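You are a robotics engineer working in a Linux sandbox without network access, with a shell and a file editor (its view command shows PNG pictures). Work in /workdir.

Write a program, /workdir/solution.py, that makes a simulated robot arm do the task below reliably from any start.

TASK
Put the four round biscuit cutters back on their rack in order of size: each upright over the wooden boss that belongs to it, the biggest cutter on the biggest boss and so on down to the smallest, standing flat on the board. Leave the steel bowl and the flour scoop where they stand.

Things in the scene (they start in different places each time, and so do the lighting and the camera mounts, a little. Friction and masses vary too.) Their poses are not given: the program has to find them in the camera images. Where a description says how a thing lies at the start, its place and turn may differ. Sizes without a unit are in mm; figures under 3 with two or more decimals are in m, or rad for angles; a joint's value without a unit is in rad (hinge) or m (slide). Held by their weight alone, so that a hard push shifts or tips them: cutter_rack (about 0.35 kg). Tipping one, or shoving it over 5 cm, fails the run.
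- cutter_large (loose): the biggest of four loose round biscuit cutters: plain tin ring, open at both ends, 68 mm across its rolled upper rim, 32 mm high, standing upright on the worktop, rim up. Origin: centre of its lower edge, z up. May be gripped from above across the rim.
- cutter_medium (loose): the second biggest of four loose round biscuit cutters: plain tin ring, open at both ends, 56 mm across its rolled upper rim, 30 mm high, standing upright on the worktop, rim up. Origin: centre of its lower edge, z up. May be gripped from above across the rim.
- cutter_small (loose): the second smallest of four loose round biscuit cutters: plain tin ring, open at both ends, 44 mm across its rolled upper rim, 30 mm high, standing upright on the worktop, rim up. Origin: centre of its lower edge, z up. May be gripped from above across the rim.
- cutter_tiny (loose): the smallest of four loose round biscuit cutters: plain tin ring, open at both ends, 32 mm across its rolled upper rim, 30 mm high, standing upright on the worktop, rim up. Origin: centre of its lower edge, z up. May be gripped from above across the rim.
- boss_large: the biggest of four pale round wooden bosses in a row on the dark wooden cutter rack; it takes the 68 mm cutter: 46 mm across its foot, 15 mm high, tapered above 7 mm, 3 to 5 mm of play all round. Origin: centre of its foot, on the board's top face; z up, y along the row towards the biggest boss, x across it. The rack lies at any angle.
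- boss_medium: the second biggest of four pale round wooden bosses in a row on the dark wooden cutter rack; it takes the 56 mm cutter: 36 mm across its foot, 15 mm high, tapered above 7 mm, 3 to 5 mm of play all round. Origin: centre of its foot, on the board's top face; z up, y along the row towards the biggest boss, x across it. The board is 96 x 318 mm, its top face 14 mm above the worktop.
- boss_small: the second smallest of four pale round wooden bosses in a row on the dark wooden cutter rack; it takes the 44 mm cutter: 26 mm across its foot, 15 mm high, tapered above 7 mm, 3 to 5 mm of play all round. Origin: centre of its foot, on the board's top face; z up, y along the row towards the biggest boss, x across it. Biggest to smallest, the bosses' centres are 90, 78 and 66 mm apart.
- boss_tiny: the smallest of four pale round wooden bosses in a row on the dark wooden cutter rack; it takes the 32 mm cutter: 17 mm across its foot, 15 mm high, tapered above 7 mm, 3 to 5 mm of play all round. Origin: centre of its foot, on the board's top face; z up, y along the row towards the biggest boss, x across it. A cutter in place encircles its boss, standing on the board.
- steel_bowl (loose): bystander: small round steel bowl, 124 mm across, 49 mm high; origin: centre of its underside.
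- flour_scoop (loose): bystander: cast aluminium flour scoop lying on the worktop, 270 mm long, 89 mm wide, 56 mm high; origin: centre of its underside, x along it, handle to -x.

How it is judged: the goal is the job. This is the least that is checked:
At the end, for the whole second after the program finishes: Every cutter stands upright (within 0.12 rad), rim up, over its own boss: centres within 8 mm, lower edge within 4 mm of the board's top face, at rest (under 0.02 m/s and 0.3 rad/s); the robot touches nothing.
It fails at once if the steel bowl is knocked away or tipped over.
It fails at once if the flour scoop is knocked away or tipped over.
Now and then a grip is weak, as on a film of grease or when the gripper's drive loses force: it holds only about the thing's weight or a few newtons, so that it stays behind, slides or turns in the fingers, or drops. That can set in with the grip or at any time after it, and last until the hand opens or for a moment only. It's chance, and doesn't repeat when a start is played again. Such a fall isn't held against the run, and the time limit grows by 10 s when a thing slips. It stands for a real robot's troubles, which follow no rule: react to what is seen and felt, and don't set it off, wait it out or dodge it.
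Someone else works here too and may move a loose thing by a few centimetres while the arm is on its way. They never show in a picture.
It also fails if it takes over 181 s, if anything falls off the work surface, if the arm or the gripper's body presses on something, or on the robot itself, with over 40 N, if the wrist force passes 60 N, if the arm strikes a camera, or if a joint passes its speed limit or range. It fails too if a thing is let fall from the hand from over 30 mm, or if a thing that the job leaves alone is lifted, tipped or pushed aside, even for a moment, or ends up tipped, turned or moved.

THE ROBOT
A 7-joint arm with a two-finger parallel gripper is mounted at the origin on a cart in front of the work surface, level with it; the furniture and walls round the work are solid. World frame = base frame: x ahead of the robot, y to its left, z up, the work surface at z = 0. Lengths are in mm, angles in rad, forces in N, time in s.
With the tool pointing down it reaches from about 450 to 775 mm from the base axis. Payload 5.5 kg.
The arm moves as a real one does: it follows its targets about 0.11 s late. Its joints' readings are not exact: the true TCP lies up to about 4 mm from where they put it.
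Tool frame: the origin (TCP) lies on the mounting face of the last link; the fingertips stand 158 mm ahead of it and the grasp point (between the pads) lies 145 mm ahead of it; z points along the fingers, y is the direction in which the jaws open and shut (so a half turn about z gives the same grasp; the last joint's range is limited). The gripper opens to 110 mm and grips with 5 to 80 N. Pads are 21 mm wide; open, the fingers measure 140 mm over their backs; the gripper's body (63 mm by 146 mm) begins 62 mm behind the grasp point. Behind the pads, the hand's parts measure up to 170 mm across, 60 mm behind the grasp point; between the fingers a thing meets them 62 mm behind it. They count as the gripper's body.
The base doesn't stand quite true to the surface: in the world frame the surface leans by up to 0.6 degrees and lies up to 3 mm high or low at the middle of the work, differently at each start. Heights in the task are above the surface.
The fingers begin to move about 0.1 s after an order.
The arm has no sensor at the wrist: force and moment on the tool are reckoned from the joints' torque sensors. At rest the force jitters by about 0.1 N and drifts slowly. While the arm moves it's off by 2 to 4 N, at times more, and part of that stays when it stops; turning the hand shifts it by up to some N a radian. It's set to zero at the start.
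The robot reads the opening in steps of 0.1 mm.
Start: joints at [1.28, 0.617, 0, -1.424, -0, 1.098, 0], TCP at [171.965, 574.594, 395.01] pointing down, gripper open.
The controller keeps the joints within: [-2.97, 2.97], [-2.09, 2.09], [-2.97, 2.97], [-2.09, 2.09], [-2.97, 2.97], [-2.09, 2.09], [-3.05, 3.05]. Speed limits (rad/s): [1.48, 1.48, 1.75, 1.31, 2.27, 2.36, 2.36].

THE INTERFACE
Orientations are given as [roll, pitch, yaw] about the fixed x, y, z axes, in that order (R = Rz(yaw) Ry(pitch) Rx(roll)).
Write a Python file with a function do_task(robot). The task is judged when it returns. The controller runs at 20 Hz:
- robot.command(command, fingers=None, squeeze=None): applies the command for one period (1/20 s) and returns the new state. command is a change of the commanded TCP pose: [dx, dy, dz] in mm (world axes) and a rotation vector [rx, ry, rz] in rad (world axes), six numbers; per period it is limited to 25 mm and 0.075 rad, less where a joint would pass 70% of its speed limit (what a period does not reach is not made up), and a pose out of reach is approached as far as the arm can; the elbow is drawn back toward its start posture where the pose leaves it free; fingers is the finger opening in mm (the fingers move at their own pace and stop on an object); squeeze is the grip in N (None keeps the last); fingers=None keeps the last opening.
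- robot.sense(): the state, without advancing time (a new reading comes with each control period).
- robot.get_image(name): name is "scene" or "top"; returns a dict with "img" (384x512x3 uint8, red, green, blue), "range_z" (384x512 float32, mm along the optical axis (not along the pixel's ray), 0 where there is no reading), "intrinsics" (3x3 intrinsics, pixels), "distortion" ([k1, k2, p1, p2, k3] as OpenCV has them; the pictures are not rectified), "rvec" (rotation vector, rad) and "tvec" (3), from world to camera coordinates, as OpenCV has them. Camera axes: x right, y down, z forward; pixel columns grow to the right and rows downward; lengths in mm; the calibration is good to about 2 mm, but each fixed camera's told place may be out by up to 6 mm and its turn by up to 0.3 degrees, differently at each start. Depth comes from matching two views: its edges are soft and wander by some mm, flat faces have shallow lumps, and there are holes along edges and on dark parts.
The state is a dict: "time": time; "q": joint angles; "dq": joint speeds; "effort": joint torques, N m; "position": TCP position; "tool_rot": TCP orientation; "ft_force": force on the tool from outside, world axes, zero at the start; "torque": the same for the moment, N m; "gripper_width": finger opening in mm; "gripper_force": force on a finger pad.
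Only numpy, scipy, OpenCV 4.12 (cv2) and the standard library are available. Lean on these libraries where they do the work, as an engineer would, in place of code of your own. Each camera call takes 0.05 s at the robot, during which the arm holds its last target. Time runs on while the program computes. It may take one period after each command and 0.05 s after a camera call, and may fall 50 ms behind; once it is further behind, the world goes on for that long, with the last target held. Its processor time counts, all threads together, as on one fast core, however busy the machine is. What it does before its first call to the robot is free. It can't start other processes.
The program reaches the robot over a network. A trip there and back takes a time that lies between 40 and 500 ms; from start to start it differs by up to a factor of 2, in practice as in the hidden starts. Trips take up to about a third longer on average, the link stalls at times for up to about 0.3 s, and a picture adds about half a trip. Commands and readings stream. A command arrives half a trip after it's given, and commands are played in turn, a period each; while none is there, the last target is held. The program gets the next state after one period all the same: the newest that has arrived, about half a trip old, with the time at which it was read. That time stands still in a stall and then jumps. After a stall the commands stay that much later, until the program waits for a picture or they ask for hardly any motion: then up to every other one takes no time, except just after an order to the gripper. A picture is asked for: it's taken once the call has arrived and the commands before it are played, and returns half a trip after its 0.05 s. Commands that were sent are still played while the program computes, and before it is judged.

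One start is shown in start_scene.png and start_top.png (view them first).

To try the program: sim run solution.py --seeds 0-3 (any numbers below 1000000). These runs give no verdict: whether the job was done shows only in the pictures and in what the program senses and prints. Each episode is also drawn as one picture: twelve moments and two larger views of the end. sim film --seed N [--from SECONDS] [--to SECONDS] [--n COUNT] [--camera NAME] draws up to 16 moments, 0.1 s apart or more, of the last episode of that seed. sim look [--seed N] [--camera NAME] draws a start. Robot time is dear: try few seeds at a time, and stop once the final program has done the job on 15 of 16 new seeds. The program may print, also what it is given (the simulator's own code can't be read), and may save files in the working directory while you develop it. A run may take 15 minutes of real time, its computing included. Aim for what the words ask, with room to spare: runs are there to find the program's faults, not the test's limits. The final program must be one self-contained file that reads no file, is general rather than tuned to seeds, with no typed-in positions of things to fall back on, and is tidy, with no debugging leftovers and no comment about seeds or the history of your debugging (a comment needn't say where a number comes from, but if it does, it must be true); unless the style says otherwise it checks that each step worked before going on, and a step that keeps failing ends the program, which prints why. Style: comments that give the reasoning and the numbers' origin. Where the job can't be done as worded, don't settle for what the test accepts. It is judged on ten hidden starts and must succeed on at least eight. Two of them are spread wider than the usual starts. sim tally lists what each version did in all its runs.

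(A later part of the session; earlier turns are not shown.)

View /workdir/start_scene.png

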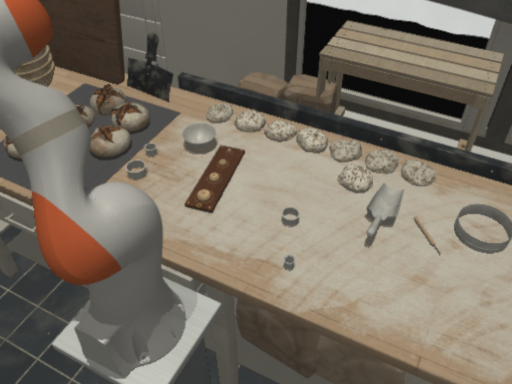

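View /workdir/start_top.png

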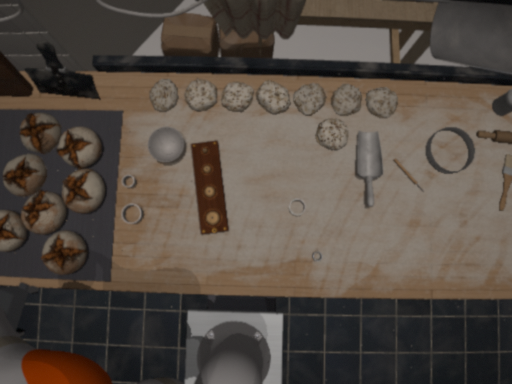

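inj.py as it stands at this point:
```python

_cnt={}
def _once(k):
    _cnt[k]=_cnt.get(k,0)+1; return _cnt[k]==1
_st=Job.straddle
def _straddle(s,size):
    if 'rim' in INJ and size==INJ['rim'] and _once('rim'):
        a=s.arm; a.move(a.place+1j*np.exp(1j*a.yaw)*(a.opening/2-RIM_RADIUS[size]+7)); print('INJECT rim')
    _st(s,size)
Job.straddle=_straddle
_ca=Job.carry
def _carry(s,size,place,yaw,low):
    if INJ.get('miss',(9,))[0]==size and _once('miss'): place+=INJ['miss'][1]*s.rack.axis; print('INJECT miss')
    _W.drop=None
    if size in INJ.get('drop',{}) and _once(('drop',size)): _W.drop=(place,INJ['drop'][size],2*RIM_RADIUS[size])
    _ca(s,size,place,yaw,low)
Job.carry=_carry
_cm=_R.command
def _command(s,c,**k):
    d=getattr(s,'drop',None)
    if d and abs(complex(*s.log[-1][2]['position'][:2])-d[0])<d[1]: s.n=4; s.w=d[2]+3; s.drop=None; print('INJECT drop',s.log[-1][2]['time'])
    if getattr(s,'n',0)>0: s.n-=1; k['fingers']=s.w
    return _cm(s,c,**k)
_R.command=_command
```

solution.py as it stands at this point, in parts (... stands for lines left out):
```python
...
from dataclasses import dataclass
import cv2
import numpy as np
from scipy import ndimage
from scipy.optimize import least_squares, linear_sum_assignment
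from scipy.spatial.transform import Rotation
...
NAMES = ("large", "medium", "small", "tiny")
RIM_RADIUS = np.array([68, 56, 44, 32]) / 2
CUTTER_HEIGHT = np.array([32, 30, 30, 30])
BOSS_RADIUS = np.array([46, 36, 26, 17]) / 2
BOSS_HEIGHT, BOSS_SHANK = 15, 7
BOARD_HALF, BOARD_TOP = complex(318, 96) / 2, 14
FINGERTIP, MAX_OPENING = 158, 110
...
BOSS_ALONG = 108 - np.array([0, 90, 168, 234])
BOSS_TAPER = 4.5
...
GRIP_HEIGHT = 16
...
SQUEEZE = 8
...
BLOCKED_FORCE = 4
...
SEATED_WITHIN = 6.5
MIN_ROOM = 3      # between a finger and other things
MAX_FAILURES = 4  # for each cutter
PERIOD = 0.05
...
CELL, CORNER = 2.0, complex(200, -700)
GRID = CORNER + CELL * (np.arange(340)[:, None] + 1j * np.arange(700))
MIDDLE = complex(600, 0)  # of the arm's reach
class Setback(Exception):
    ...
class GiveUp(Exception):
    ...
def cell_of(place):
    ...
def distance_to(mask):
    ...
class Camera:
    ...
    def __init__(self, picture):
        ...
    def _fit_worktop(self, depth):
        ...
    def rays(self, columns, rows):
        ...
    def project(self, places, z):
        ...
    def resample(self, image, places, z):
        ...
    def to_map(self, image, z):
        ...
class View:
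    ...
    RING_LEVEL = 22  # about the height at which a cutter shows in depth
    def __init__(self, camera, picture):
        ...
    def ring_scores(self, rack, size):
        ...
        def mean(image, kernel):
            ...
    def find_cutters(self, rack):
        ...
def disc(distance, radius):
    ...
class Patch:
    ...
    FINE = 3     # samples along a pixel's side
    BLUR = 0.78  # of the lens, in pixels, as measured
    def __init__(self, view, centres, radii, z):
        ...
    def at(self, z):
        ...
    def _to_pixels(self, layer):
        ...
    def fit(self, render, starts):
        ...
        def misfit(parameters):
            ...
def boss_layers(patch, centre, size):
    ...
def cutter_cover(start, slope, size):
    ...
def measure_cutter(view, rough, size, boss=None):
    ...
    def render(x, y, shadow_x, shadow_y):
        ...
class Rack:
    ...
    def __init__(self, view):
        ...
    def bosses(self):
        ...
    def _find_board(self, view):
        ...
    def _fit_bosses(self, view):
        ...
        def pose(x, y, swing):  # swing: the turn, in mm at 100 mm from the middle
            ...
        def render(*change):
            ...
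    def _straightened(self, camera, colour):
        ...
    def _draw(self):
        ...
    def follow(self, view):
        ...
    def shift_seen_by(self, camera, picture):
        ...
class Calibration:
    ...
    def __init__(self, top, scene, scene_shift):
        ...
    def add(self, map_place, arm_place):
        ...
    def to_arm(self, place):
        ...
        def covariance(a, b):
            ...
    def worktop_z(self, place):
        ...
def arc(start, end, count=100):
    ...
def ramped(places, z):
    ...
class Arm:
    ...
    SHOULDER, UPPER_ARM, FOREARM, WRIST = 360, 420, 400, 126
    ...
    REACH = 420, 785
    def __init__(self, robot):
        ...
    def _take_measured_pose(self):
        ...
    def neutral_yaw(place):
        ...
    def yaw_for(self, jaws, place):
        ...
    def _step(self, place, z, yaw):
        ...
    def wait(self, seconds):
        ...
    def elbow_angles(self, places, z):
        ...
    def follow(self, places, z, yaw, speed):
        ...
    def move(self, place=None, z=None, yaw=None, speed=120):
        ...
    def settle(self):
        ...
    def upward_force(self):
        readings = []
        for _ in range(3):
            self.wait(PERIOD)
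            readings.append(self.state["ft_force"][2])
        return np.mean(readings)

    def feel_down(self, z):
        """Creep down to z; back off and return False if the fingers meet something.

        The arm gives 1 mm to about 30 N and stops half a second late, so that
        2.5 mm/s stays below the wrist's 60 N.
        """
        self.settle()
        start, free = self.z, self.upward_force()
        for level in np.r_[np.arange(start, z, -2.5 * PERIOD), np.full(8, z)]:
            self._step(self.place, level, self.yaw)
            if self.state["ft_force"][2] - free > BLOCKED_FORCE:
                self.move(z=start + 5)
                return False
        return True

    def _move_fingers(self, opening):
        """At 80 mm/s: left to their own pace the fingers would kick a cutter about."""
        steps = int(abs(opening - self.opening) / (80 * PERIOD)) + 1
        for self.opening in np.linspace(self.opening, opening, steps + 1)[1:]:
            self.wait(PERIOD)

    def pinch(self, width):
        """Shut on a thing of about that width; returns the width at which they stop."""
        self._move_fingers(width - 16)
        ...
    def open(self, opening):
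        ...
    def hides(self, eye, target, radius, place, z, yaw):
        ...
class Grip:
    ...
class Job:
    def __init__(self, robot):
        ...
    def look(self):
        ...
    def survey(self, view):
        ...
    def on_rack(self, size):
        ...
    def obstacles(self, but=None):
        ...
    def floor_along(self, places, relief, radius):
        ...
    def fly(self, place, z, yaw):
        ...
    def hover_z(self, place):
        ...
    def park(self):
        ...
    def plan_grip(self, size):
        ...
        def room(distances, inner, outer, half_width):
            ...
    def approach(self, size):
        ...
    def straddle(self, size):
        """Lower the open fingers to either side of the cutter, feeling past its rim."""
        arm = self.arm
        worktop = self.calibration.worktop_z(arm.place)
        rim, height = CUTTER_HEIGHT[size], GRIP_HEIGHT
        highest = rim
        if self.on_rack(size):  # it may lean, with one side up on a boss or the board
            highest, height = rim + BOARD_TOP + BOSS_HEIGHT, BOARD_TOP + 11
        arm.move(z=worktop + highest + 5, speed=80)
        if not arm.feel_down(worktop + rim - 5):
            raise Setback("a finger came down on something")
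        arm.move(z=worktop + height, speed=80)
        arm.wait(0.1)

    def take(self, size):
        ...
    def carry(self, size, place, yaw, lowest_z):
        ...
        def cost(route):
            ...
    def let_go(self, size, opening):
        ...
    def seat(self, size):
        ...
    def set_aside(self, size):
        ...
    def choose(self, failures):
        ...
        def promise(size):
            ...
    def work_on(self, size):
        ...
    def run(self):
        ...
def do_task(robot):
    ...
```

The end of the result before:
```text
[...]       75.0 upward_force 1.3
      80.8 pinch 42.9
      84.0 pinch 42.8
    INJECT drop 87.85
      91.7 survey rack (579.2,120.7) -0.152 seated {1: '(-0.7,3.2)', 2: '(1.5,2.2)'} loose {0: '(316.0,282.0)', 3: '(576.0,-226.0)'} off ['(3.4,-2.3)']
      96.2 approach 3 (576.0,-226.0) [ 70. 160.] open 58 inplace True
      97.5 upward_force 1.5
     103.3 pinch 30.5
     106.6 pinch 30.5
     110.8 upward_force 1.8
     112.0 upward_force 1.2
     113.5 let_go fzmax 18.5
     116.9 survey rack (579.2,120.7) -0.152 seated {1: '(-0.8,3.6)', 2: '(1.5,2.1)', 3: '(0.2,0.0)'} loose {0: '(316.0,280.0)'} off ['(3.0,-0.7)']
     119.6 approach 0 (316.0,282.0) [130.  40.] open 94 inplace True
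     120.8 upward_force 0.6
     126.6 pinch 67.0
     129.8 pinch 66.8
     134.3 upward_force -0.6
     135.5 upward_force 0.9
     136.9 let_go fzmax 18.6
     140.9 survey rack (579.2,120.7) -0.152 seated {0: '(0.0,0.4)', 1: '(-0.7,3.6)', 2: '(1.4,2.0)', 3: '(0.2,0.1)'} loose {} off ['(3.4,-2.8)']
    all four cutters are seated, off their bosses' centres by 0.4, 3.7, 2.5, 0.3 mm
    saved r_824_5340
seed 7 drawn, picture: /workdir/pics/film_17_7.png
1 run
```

```bash
cd /workdir; cat > lg.py <<'E'
import pickle,sys,numpy as np
np.set_printoptions(precision=2,suppress=True,linewidth=200)
log,pics=pickle.load(open('data/%s.pkl'%sys.argv[1],'rb')); a,b,k=float(sys.argv[2]),float(sys.argv[3]),int(sys.argv[4])
for tag,f,s in log[::k]:
    if a<s['time']<b: print(tag,'%.2f'%s['time'],(s['position']-[0,0,158]).round(1),s['ft_force'].round(1),'%.1f %.1f %.1f'%(f,s['gripper_width'],s['gripper_force']),s['q'][1:4])
E
python3 lg.py r_508_5414 8 12 3; echo; python3 lg.py r_824_5340 23.3 25.8 2; echo;  python3 lg.py r_824_5340 41 43 1; echo; python3 lg.py r_508_5414 141.8 147 3; sim film --seed 7 --from 41 --to 43 --n 6 --camera top
```

```text
approach 8.07 [ 635.4 -342.2   48.4] [-3.2  0.3  2.2] 108.0 108.0 0.0 [ 1.13 -0.12 -0.99]
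approach 8.22 [ 635.4 -342.1   38.9] [-3.1 -1.6 -0.2] 108.0 108.0 0.0 [ 1.15 -0.11 -0.98]
upward_force 8.38 [ 635.4 -342.1   36.3] [-2.9 -1.   0.8] 108.0 108.0 0.0 [ 1.15 -0.1  -0.98]
upward_force 8.53 [ 635.4 -342.1   36.1] [-2.  -1.1  0.9] 108.0 108.0 0.0 [ 1.15 -0.09 -0.98]
upward_force 8.68 [ 635.4 -342.1   36.1] [-2.1 -1.1  1. ] 108.0 108.0 0.0 [ 1.15 -0.09 -0.98]
upward_force 8.78 [ 635.4 -342.1   36.1] [-2.1 -1.3  0.7] 108.0 108.0 0.0 [ 1.15 -0.08 -0.98]
upward_force 8.95 [ 635.4 -342.2   36.1] [-2.  -1.3  0.8] 108.0 108.0 0.0 [ 1.15 -0.08 -0.98]
upward_force 9.13 [ 635.4 -342.1   35.9] [-2.4 -1.4  0.9] 108.0 108.0 0.0 [ 1.15 -0.07 -0.98]
upward_force 9.28 [ 635.4 -342.1   35.5] [-2.2 -1.9  0.6] 108.0 108.0 0.0 [ 1.15 -0.07 -0.98]
upward_force 9.38 [ 635.4 -342.1   35.3] [-3.  -1.4  1.1] 108.0 108.0 0.0 [ 1.15 -0.07 -0.98]
upward_force 9.57 [ 635.4 -342.1   34.8] [-3.5 -2.   1.6] 108.0 108.0 0.0 [ 1.15 -0.06 -0.98]
upward_force 9.62 [ 635.4 -342.1   34.7] [-3.4 -1.6  1.7] 108.0 108.0 0.0 [ 1.15 -0.06 -0.98]
upward_force 9.82 [ 635.4 -342.1   34.2] [-3.3 -1.2  1.8] 108.0 108.0 0.0 [ 1.15 -0.06 -0.98]
upward_force 10.03 [ 635.4 -342.1   33.7] [-3.3 -1.3  1.4] 108.0 108.0 0.0 [ 1.15 -0.05 -0.98]
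upward_force 10.12 [ 635.4 -342.1   33.5] [-2.7 -1.5  0.7] 108.0 108.0 0.0 [ 1.15 -0.05 -0.98]
upward_force 10.33 [ 635.4 -342.1   32.9] [-2.6 -1.4  0.4] 108.0 108.0 0.0 [ 1.15 -0.04 -0.98]
upward_force 10.48 [ 635.4 -342.1   32.6] [-2.9 -1.7  0.1] 108.0 108.0 0.0 [ 1.15 -0.04 -0.98]
upward_force 10.62 [ 635.4 -342.1   32.2] [-2.7 -1.7  0.5] 108.0 108.0 0.0 [ 1.15 -0.04 -0.98]
upward_force 10.71 [ 635.4 -342.1   32. ] [-1.9 -1.1  0.6] 108.0 108.0 0.0 [ 1.15 -0.04 -0.98]
upward_force 10.92 [ 635.5 -342.1   31.7] [-2.8 -1.1  5.6] 108.0 108.0 2.5 [ 1.15 -0.04 -0.98]
upward_force 11.07 [ 635.6 -342.1   31.4] [-2.8 -0.1  9.6] 108.0 108.0 4.5 [ 1.15 -0.03 -0.98]
upward_force 11.21 [ 635.7 -342.1   31.3] [-3.2  0.5 13.2] 108.0 108.0 6.1 [ 1.15 -0.03 -0.98]
park 11.38 [ 635.8 -342.    31. ] [-3.6  1.4 17.7] 108.0 108.1 8.2 [ 1.16 -0.03 -0.98]
park 11.52 [ 635.5 -342.1   32.3] [-2.5 -1.5 -1.4] 108.0 108.0 0.0 [ 1.15 -0.03 -0.98]
park 11.68 [ 635.4 -342.1   38.4] [-3.2 -2.1 -0.9] 108.0 108.0 0.0 [ 1.14 -0.03 -0.98]
park 11.80 [ 635.4 -342.1   42.3] [-1.7 -0.5 -0.7] 108.0 108.0 0.0 [ 1.14 -0.02 -0.99]
park 11.97 [ 635.4 -342.1   54. ] [-2.4 -0.8 -1.5] 108.0 108.0 0.0 [ 1.12 -0.02 -0.99]

approach 23.31 [319.7 281.5  70.4] [-0.4 -2.   1.1] 94.0 94.1 0.0 [ 0.6  -0.01 -2.05]
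approach 23.42 [319.9 281.4  64.8] [-0.7 -0.1  1.9] 94.0 94.1 0.0 [ 0.61 -0.01 -2.05]
approach 23.52 [319.9 281.4  57.5] [-0.  -1.6  0.3] 94.0 94.1 0.0 [ 0.63 -0.01 -2.05]
approach 23.61 [319.9 281.4  50.4] [ 1.7 -0.9  0.1] 94.0 94.1 0.0 [ 0.65 -0.01 -2.05]
approach 23.72 [319.9 281.3  43.7] [ 1.8 -1.7  0.7] 94.0 94.1 0.0 [ 0.66 -0.01 -2.05]
approach 23.82 [319.8 281.3  40.5] [ 0.5 -1.2  0.8] 94.0 94.1 0.0 [ 0.67 -0.01 -2.05]
upward_force 23.91 [319.9 281.3  39.7] [ 0.  -1.3  0. ] 94.0 94.1 0.0 [ 0.67 -0.01 -2.05]
upward_force 24.01 [319.9 281.3  39.6] [-0.4 -1.4 -0.2] 94.0 94.1 0.0 [ 0.67 -0.01 -2.05]
upward_force 24.12 [319.9 281.3  39.6] [-0.2 -1.4  0. ] 94.0 94.1 0.0 [ 0.67 -0.01 -2.05]
upward_force 24.22 [319.9 281.3  39.6] [-0.3 -1.3  0. ] 94.0 94.1 0.0 [ 0.67 -0.01 -2.05]
upward_force 24.30 [319.9 281.3  39.6] [-0.4 -1.4  0.1] 94.0 94.1 0.0 [ 0.67 -0.01 -2.05]
upward_force 24.42 [319.9 281.3  39.5] [-0.2 -1.3  0.2] 94.0 94.1 0.0 [ 0.67 -0.01 -2.05]
upward_force 24.52 [319.9 281.3  39.4] [-0.3 -1.9 -0. ] 94.0 94.1 0.0 [ 0.67 -0.01 -2.05]
upward_force 24.62 [319.9 281.3  39.2] [-0.6 -1.4  0.2] 94.0 94.1 0.0 [ 0.67 -0.01 -2.05]
upward_force 24.68 [319.9 281.3  39. ] [-0.7 -1.7  0.9] 94.0 94.1 0.0 [ 0.67 -0.01 -2.05]
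upward_force 24.82 [319.8 281.3  38.7] [-0.2 -1.8  1.3] 94.0 94.1 0.0 [ 0.68 -0.01 -2.05]
upward_force 24.90 [319.9 281.3  38.5] [ 0.5 -2.   1.2] 94.0 94.1 0.0 [ 0.68 -0.01 -2.05]
upward_force 24.98 [319.9 281.3  38.3] [ 0.8 -2.   2.2] 94.0 94.1 0.0 [ 0.68 -0.01 -2.05]
upward_force 25.12 [319.9 281.3  37.9] [ 0.2 -2.1  2.3] 94.0 94.1 0.0 [ 0.68 -0.01 -2.05]
upward_force 25.22 [319.9 281.3  37.7] [ 0.2 -1.9  2.1] 94.0 94.1 0.0 [ 0.68 -0.01 -2.05]
upward_force 25.32 [319.9 281.3  37.4] [ 0.4 -1.5  2.7] 94.0 94.1 0.0 [ 0.68 -0.01 -2.05]
upward_force 25.41 [319.9 281.3  37.2] [ 0.6 -1.6  3.2] 94.0 94.1 0.0 [ 0.68 -0.01 -2.05]
upward_force 25.51 [319.9 281.3  36.9] [ 0.1 -1.5  3.8] 94.0 94.1 0.0 [ 0.68 -0.01 -2.04]
upward_force 25.61 [319.9 281.3  36.7] [ 0.2 -2.1  3.7] 94.0 94.1 0.0 [ 0.68 -0.01 -2.04]
upward_force 25.71 [319.9 281.3  36.5] [ 0.3 -1.9  3.2] 94.0 94.1 0.0 [ 0.68 -0.01 -2.04]

pinch 41.02 [322.6 282.7  18.6] [-2.3 -3.9  0.8] 52.0 72.0 0.2 [ 0.75 -0.3  -2.03]
pinch 41.08 [322.6 282.7  18.6] [-2.4 -4.1  0.8] 52.0 67.6 0.0 [ 0.75 -0.3  -2.03]
pinch 41.13 [322.6 282.7  18.6] [-2.3 -4.1  1.2] 52.0 66.8 8.0 [ 0.75 -0.3  -2.03]
pinch 41.18 [322.6 282.7  18.6] [-2.2 -4.1  1.3] 52.0 66.8 8.0 [ 0.75 -0.3  -2.03]
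pinch 41.23 [322.6 282.7  18.6] [-2.2 -4.1  1.2] 52.0 66.8 8.0 [ 0.75 -0.3  -2.03]
pinch 41.27 [322.6 282.7  18.6] [-2.3 -4.   1. ] 52.0 67.0 4.9 [ 0.75 -0.3  -2.03]
carry 41.33 [322.6 282.7  18.6] [-2.4 -4.1  1.1] 52.0 67.1 3.2 [ 0.75 -0.3  -2.03]
carry 41.38 [322.6 282.7  18.6] [-2.4 -4.1  1.2] 52.0 67.1 3.1 [ 0.75 -0.3  -2.03]
carry 41.41 [322.6 282.7  18.6] [-2.4 -4.1  1.1] 52.0 67.1 3.1 [ 0.75 -0.3  -2.03]
carry 41.48 [322.6 282.7  18.6] [-2.3 -4.2  1.3] 52.0 67.1 3.1 [ 0.75 -0.3  -2.03]
carry 41.52 [322.6 282.7  18.6] [-2.4 -3.9  1.1] 52.0 67.1 3.1 [ 0.75 -0.3  -2.03]
carry 41.58 [322.6 282.7  18.6] [-2.5 -4.1  1.1] 52.0 67.1 3.1 [ 0.75 -0.3  -2.03]
carry 41.63 [322.6 282.7  18.6] [-2.4 -3.8  0.7] 52.0 67.1 3.1 [ 0.75 -0.3  -2.03]
carry 41.64 [322.6 282.7  18.6] [-2.5 -4.   0.3] 52.0 67.1 3.1 [ 0.75 -0.3  -2.03]
carry 41.68 [322.6 282.7  18.9] [-2.1 -4.5 -0.6] 52.0 67.1 3.1 [ 0.75 -0.3  -2.03]
carry 41.75 [322.6 282.7  20. ] [-2.3 -3.7 -1.6] 52.0 67.1 3.1 [ 0.75 -0.3  -2.03]
carry 41.83 [322.6 282.7  22.9] [-1.9 -4.4 -1.5] 52.0 67.1 3.1 [ 0.74 -0.3  -2.03]
carry 41.88 [322.6 282.7  26.3] [-2.1 -4.5 -3. ] 52.0 67.1 3.1 [ 0.73 -0.3  -2.03]
carry 41.93 [322.6 282.7  29.8] [-1.7 -3.  -2.3] 52.0 67.1 3.1 [ 0.72 -0.3  -2.03]
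carry 41.98 [322.6 282.7  33.3] [-2.3 -3.8 -1.9] 52.0 67.1 3.1 [ 0.72 -0.3  -2.04]
carry 42.01 [322.6 282.7  34.8] [-3.4 -3.6 -1.8] 52.0 66.9 3.1 [ 0.71 -0.3  -2.04]
carry 42.07 [322.7 282.7  37.9] [-2.3 -4.5 -0.9] 52.0 57.6 0.0 [ 0.7  -0.3  -2.04]
park 42.12 [322.6 282.7  39.7] [-2.7 -4.3 -0.4] 52.0 53.9 0.0 [ 0.7  -0.3  -2.04]
park 42.16 [322.8 282.8  40.7] [-2.8 -3.9 -0.7] 52.0 52.9 0.0 [ 0.7  -0.3  -2.04]
park 42.23 [324.4 282.9  41.3] [-5.1 -3.6 -0.4] 52.0 52.2 0.0 [ 0.7  -0.3  -2.03]
park 42.28 [327.9 283.1  41.5] [-4.7 -4.2 -0.9] 52.0 52.1 0.0 [ 0.7  -0.29 -2.03]
park 42.33 [332.6 283.4  41.6] [-6.1 -3.9  0.4] 52.0 52.0 0.0 [ 0.7  -0.29 -2.01]
park 42.38 [338.9 283.7  41.7] [-5.4 -3.3 -0.6] 52.0 52.0 0.0 [ 0.71 -0.29 -2.  ]
park 42.39 [340.1 283.8  41.7] [-5.  -3.2 -0.6] 52.0 52.0 0.0 [ 0.71 -0.29 -2.  ]
park 42.44 [347.6 284.1  41.8] [-0.9 -3.6  0.3] 52.0 52.0 0.0 [ 0.72 -0.29 -1.98]
park 42.52 [354.6 284.1  43.1] [-2.2 -4.  -0.3] 52.0 52.0 0.0 [ 0.72 -0.28 -1.96]
park 42.56 [355.5 284.   44.3] [-2.9 -3.7 -1. ] 52.0 52.0 0.0 [ 0.72 -0.28 -1.96]
park 42.62 [356.2 284.1  48.2] [-2.6 -3.8 -2.5] 52.0 52.0 0.0 [ 0.71 -0.28 -1.96]
park 42.67 [356.4 284.2  51.8] [-2.4 -3.9 -2. ] 52.0 52.0 0.0 [ 0.7  -0.28 -1.96]
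park 42.69 [356.4 284.2  54.2] [-2.4 -4.4 -1.6] 52.0 52.0 0.0 [ 0.69 -0.28 -1.96]
park 42.78 [356.6 284.2  63.2] [-1.9 -3.4 -1.1] 52.0 52.0 0.0 [ 0.68 -0.29 -1.96]
park 42.83 [356.6 284.2  66.5] [-2.6 -4.5 -0.6] 52.0 52.0 0.0 [ 0.67 -0.3  -1.96]
park 42.88 [356.6 284.2  69.9] [-2.1 -4.6 -0.9] 52.0 52.0 0.0 [ 0.66 -0.3  -1.96]
park 42.93 [356.6 284.2  71.5] [-2.1 -4.6 -0.1] 52.0 52.0 0.0 [ 0.66 -0.3  -1.96]
park 42.98 [356.4 284.8  72.6] [-3.  -5.  -1.4] 52.0 52.0 0.0 [ 0.66 -0.3  -1.96]

pinch 141.92 [462.1 310.   19.6] [-2.3 -1.4  1.1] 16.0 30.4 1.1 [ 0.89 -0.24 -1.64]
pinch 142.05 [462.1 310.1  19.6] [-1.5 -1.4  1.1] 16.0 29.6 8.0 [ 0.89 -0.23 -1.64]
carry 142.20 [462.1 310.1  19.6] [-1.6 -1.5  1.1] 35.0 29.6 8.0 [ 0.89 -0.22 -1.64]
carry 142.34 [462.1 310.   19.6] [-1.7 -1.6  0.9] 16.0 29.6 8.0 [ 0.89 -0.21 -1.64]
carry 142.51 [462.1 310.1  19.6] [-1.7 -1.6  0.9] 16.0 29.6 8.0 [ 0.89 -0.2  -1.64]
carry 142.67 [462.1 310.1  19.6] [-1.5 -1.6  0.8] 16.0 29.6 8.0 [ 0.89 -0.19 -1.64]
carry 142.77 [462.  310.1  20.4] [-1.4 -1.4 -0.6] 16.0 32.1 0.0 [ 0.88 -0.18 -1.64]
carry 142.97 [462.1 310.1  30.1] [-2.9 -1.4 -2.4] 16.0 30.2 2.3 [ 0.87 -0.17 -1.64]
carry 143.12 [462.1 310.1  38.5] [-2.4 -0.3 -1.6] 16.0 29.6 8.0 [ 0.85 -0.17 -1.65]
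carry 143.28 [462.9 308.2  40.5] [-4.2  1.7 -1.9] 16.0 29.6 8.0 [ 0.84 -0.16 -1.65]
carry 143.40 [467.1 298.2  40.5] [-4.7  1.5 -1. ] 16.0 29.6 8.0 [ 0.84 -0.15 -1.65]
carry 143.56 [476.4 275.2  40.4] [-3.8  1.   0.3] 16.0 29.6 8.0 [ 0.83 -0.14 -1.67]
carry 143.72 [484.9 250.8  42.9] [-3.2  0.5 -2.2] 16.0 29.6 8.0 [ 0.82 -0.13 -1.68]
carry 143.84 [490.4 233.   49.2] [-2.5  1.1 -1.8] 16.0 29.6 8.0 [ 0.81 -0.12 -1.69]
carry 144.02 [499.5 209.8  60.2] [-3.   1.1 -0.2] 16.0 29.6 8.0 [ 0.78 -0.11 -1.7 ]
carry 144.12 [506.6 196.1  63.9] [-3.   0.4 -0.7] 16.0 29.6 8.0 [ 0.78 -0.11 -1.69]
carry 144.29 [517.5 175.   72.4] [-3.8 -0.7 -1.8] 16.0 29.6 8.0 [ 0.77 -0.1  -1.68]
carry 144.47 [521.5 167.1  78.2] [-2.5  0.4 -0.1] 16.0 29.6 8.0 [ 0.76 -0.09 -1.68]
carry 144.61 [521.8 166.5  75.8] [-2.8  0.6  0.7] 16.0 29.6 8.0 [ 0.76 -0.09 -1.68]
carry 144.78 [521.8 166.4  67.4] [-2.2  0.2  1.9] 16.0 29.6 8.0 [ 0.78 -0.08 -1.68]
carry 144.88 [521.8 166.4  61. ] [-4.1 -0.2  1.4] 16.0 29.6 8.0 [ 0.79 -0.08 -1.68]
carry 145.06 [521.8 166.4  54. ] [-2.  -0.1  1.1] 16.0 29.6 8.0 [ 0.8  -0.07 -1.68]
upward_force 145.22 [521.8 166.5  52.8] [-3.2  0.2  1. ] 16.0 29.6 8.0 [ 0.8  -0.07 -1.68]
upward_force 145.33 [521.8 166.4  52.7] [-3.3  0.2  0.9] 16.0 29.6 8.0 [ 0.8  -0.06 -1.68]
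upward_force 145.50 [521.8 166.4  52.7] [-3.3 -0.   1.1] 16.0 29.6 8.0 [ 0.8  -0.06 -1.68]
upward_force 145.56 [521.8 166.5  52.7] [-3.3 -0.2  1.3] 16.0 29.6 8.0 [ 0.8  -0.06 -1.68]
upward_force 145.81 [521.8 166.4  52.7] [-3.3  0.   1.2] 16.0 29.6 8.0 [ 0.8  -0.05 -1.68]
upward_force 145.91 [521.8 166.5  52.5] [-3.5 -0.5  1.7] 16.0 29.6 8.0 [ 0.8  -0.05 -1.68]
upward_force 146.09 [521.8 166.4  49.9] [-4.4 -1.2  0.6] 16.0 29.6 8.0 [ 0.81 -0.05 -1.68]
upward_force 146.26 [521.8 166.4  45.9] [-3.  -0.2  0.5] 16.0 29.6 8.0 [ 0.81 -0.05 -1.68]
upward_force 146.41 [521.8 166.4  42.4] [-5.8 -0.5 15.5] 16.0 29.6 8.0 [ 0.82 -0.04 -1.68]
upward_force 146.55 [521.9 166.4  40.6] [-6.1 -2.2 16.6] 16.0 29.6 8.0 [ 0.83 -0.04 -1.68]
upward_force 146.71 [521.9 166.4  40.1] [-5.7 -2.1 16.6] 16.0 29.6 8.0 [ 0.83 -0.04 -1.68]
carry 146.85 [521.9 166.4  40.1] [-5.8 -1.8 17.3] 16.0 29.6 8.0 [ 0.83 -0.04 -1.68]
picture: /workdir/pics/part_0_7.png
```

```bash
cd /workdir; python3 - <<'E'
s=open('solution.py').read()
def rep(a,b):
    global s
    assert s.count(a)==1,(s.count(a),a); s=s.replace(a,b)
i=s.index("    def feel_down("); j=s.index("    def _move_fingers(")
s=s[:i]+'''    def feel_down(self, z):
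        """Creep down until the readings have passed z, or back off from a touch.

        A finger on a rim was measured at 14 to 19 N for each mm, and the arm stops
        about half a second late: 4 mm/s keeps that below the wrist's 60 N. The
        pads feel it first; the wrist's force drifts by 4 N, and serves for the rest.
        """
        start, free = self.z, self.state["ft_force"][2]
        for level in np.arange(start, z - 8, -4 * PERIOD):
            self._step(self.place, level, self.yaw)
            if self.state["gripper_force"] > 1.5 or self.state["ft_force"][2] - free > 9:
                self.move(z=start + 5)
                raise Setback("a finger came down on something")
            behind = self.state["position"] - self.tcp
            if level + behind[2] < z and np.hypot(*behind[:2]) < 1:
                return
        self.settle()

'''+s[j:]
rep('''        arm.move(z=worktop + highest + 5, speed=80)
        if not arm.feel_down(worktop + rim - 5):
            raise Setback("a finger came down on something")
''','''        arm.move(z=worktop + highest + 5, speed=100)
        arm.feel_down(worktop + rim - 3)
''')
rep('''        if self.on_rack(size):  # it may lean, with one side up on a boss or the board
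            highest, height = rim + BOARD_TOP + BOSS_HEIGHT, BOARD_TOP + 11
''','''        if self.on_rack(size):  # it may lean, with one side up on a boss or the board
            highest, height = rim + BOARD_TOP + BOSS_HEIGHT, BOARD_TOP + 11
            rim += 7  # so that the creep ends above that height
''')
open('solution.py','w').write(s)
s=open('inj.py').read()
s=s.replace("abs(complex(*s.log[-1][2]['position'][:2])-d[0])","abs(s.arm.place-d[0])").replace("    _W.drop=None\n","    _W.drop=None; _W.arm=s.arm\n").replace("s.n=4","s.n=6")
open('inj.py','w').write(s)
E
mk(){ (cat solution.py dbg_tail.py; echo "INJ=$2"; cat inj.py) > $1; }
mk ia.py "{'rim':3,'drop':{1:88}}"; mk ib.py "{'drop':{2:80,3:160}}";  
(sim run ia.py --seeds 4 > ia.log; sim run ib.py --seeds 6 > ib.log); cat ia.log ib.log | cut -c1-220
```

```text
seed 4: ran (153.19 s, 5.83 s of it while the program computed)
  peaks (forces smoothed over 0.04 s; joint_speed as a share of its limit): {'wrist_N': 27.91, 'joint_speed': 0.53}
  printed:
       1.4 survey rack (555.1,-34.0) -1.067 seated {} loose {0: '(562.0,-374.0)', 1: '(474.0,232.0)', 2: '(610.0,218.0)', 3: '(430.0,-206.0)'} off [] guess (-2.2,-0.1)[-8.100e-03  2.000e-04 -9.192e-01]
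       6.9 approach 0 (562.0,-374.0) [ 70. 160.] open 98 inplace False
      11.6 pinch 66.7
      19.2 pinch 66.8
      20.1 let_go fzmax 1.5
      25.1 survey rack (555.1,-34.0) -1.067 seated {} loose {0: '(554.0,-370.0)', 1: '(476.0,232.0)', 2: '(610.0,218.0)', 3: '(430.0,-206.0)'} off ['(8.3,-2.8)']
      30.5 approach 0 (554.0,-372.0) [70.] open 94 inplace False
      35.4 pinch 66.8
      38.8 upward_force 0.1
      40.2 upward_force 0.9
      41.9 let_go fzmax 16.5
      46.2 survey rack (555.1,-34.0) -1.068 seated {0: '(0.6,0.9)'} loose {1: '(476.0,232.0)', 2: '(612.0,218.0)', 3: '(430.0,-206.0)'} off ['(7.4,-3.5)']
      49.2 approach 1 (476.0,230.0) [120.  30.] open 82 inplace True
      53.7 pinch 54.9
      57.2 pinch 55.0
    INJECT drop 59.775
      64.6 survey rack (555.4,-33.9) -1.067 seated {0: '(0.2,0.8)'} loose {1: '(624.0,4.0)', 2: '(612.0,218.0)', 3: '(430.0,-206.0)'} off ['(7.4,-3.5)']
    medium cutter: it slipped out of the fingers
      69.8 approach 1 (624.0,2.0) [110. 120.] open 82 inplace False
      74.5 pinch 54.6
      81.2 pinch 54.8
      84.8 upward_force 1.6
      86.1 upward_force -0.9
      87.6 let_go fzmax 1.6
      91.7 survey rack (555.1,-34.0) -1.067 seated {0: '(-0.8,1.2)', 1: '(0.1,-0.4)'} loose {2: '(612.0,218.0)', 3: '(430.0,-204.0)'} off ['(7.4,-2.9)']
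      94.8 approach 2 (612.0,218.0) [130.  40.] open 70 inplace False
      99.5 pinch 42.8
     107.1 pinch 42.9
     110.7 upward_force 0.2
     112.1 upward_force 0.5
     113.7 let_go fzmax 17.9
     117.6 survey rack (555.1,-34.0) -1.067 seated {0: '(0.6,0.9)', 1: '(0.1,-0.4)', 2: '(-0.7,1.1)'} loose {3: '(430.0,-206.0)'} off ['(7.9,-4.2)']
     122.0 approach 3 (430.0,-204.0) [ 60. 150.] open 58 inplace True
    INJECT rim
     128.2 survey rack (555.1,-34.0) -1.068 seated {0: '(-0.7,1.3)', 1: '(0.1,-0.4)', 2: '(-0.8,0.7)'} loose {3: '(430.0,-206.0)'} off ['(7.9,-4.2)']
    tiny cutter: a finger came down on something
     132.7 approach 3 (430.0,-206.0) [ 60. 150.] open 58 inplace True
     137.3 pinch 29.5
     140.8 pinch 29.5
     144.7 upward_force 0.5
     146.0 upward_force 2.0
     147.7 let_go fzmax 17.4
     151.7 survey rack (555.1,-34.0) -1.067 seated {0: '(0.6,0.9)', 1: '(0.2,-0.3)', 2: '(-0.8,0.7)', 3: '(0.2,0.8)'} loose {} off ['(7.4,-4.6)']
    all four cutters are seated, off their bosses' centres by 1.0, 0.3, 1.1, 0.9 mm
    saved r_584_5616
seed 4 drawn, picture: /workdir/pics/film_18_4.png
1 run
seed 6: ran (136.66 s, 6.09 s of it while the program computed)
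  peaks (forces smoothed over 0.04 s; joint_speed as a share of its limit): {'wrist_N': 16.56, 'joint_speed': 0.54}
  printed:
       1.2 survey rack (554.2,-4.2) 0.786 seated {} loose {0: '(538.0,-382.0)', 1: '(438.0,-260.0)', 2: '(634.0,232.0)', 3: '(348.0,254.0)'} off [] guess (-0.0,2.8)[-2.8000e-03  1.1000e-03  3.2637e+00]
       6.3 approach 0 (538.0,-382.0) [ 50. 140.] open 108 inplace True
      11.0 pinch 67.0
      14.8 pinch 66.8
      15.9 let_go fzmax 1.2
      20.9 survey rack (554.2,-4.2) 0.786 seated {} loose {0: '(542.0,-380.0)', 1: '(440.0,-258.0)', 2: '(636.0,230.0)', 3: '(348.0,256.0)'} off ['(-1.8,-3.1)']
      25.9 approach 0 (540.0,-378.0) [60.] open 94 inplace True
      30.4 pinch 66.9
      35.2 upward_force 1.1
      36.4 upward_force 0.1
      37.9 let_go fzmax 17.8
      41.6 survey rack (554.2,-4.2) 0.787 seated {0: '(-3.1,0.8)'} loose {1: '(438.0,-258.0)', 2: '(632.0,230.0)', 3: '(350.0,254.0)'} off ['(1.5,-3.7)']
      46.4 approach 1 (438.0,-258.0) [ 60. 150.] open 82 inplace True
      51.1 pinch 55.0
      54.6 pinch 54.8
      59.1 upward_force 0.4
      60.5 upward_force 0.0
      62.0 let_go fzmax 18.2
      66.1 survey rack (554.2,-4.2) 0.786 seated {0: '(-3.1,0.9)', 1: '(0.1,0.0)'} loose {2: '(634.0,230.0)', 3: '(350.0,256.0)'} off ['(0.7,-3.6)']
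      69.0 approach 2 (634.0,230.0) [ 80. 170.] open 70 inplace False
      73.7 pinch 42.9
      81.4 pinch 42.7
    INJECT drop 83.85
      89.1 survey rack (554.2,-4.2) 0.787 seated {0: '(-3.1,0.9)', 1: '(0.2,-0.8)'} loose {3: '(350.0,256.0)'} off ['(0.7,-3.6)']
    small cutter: it slipped out of the fingers
      91.7 approach 3 (350.0,256.0) [130.  40.] open 58 inplace True
      96.3 pinch 30.3
      99.7 pinch 30.2
    INJECT drop 101.8833
     107.4 survey rack (554.2,-4.3) 0.786 seated {0: '(-3.1,0.9)', 1: '(0.2,-0.8)'} loose {3: '(500.0,56.0)'} off ['(0.7,-3.6)']
    tiny cutter: it slipped out of the fingers
     110.4 approach 3 (500.0,54.0) [70. 70.] open 44 inplace False
     114.8 pinch 30.5
     120.6 pinch 30.5
     123.8 upward_force 0.6
     125.0 upward_force 0.2
     126.5 let_go fzmax 17.8
     130.3 survey rack (554.2,-4.2) 0.786 seated {0: '(-3.0,0.8)', 1: '(0.1,0.0)', 3: '(0.4,1.5)'} loose {} off ['(-0.3,-5.0)']
     132.0 survey rack (554.2,-4.2) 0.786 seated {0: '(-3.1,0.9)', 1: '(0.1,0.0)', 3: '(0.2,1.6)'} loose {} off ['(-0.2,-5.1)']
    small cutter: it is not to be seen standing upright
     133.6 survey rack (554.1,-4.3) 0.786 seated {0: '(-3.0,0.9)', 1: '(0.2,-0.8)', 3: '(0.4,1.6)'} loose {} off ['(-0.4,-5.0)']
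    small cutter: it is not to be seen standing upright
     135.2 survey rack (554.2,-4.2) 0.786 seated {0: '(-3.1,0.8)', 1: '(0.2,-0.8)', 3: '(0.9,0.1)'} loose {} off ['(-0.9,-3.6)']
    small cutter: it is not to be seen standing upright
    Stopped: the small cutter keeps failing
    saved r_896_5323
seed 6 drawn, picture: /workdir/pics/film_19_6.png
1 run
```

View /workdir/pics/film_19_6.png

```bash
cd /workdir; cat > an7.py <<'E'
import solution as S, pickle, sys, numpy as np, cv2
log,pics=pickle.load(open('data/%s.pkl'%sys.argv[1],'rb'))
cam=S.Camera(pics[0][2]); rack=S.Rack(S.View(cam,pics[0][2])); rows=[]
for T in sys.argv[2:]:
    p=min((p for p in pics if p[0]=='top'),key=lambda p:abs(p[1]-float(T)))[2]; v=S.View(cam,p)
    a,b=np.meshgrid(np.arange(-210,210,.5),np.arange(-130,130,.5)); P=rack.middle+rack.axis*(a+1j*b)
    im=np.clip(cv2.remap(v.colour,cam.project(P,22),None,cv2.INTER_CUBIC)*1.4,0,255).astype(np.uint8)[...,::-1]
    h=(v.height-rack.blurred_relief)[S.cell_of(P)]
    rows.append(np.hstack([im,cv2.applyColorMap(np.clip((h+10)*4,0,255).astype(np.uint8),cv2.COLORMAP_TURBO)]))
cv2.imwrite('pics/z.png',np.vstack(rows))
E
python3 an7.py r_896_5323 88.5 107
```

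View /workdir/pics/z.png

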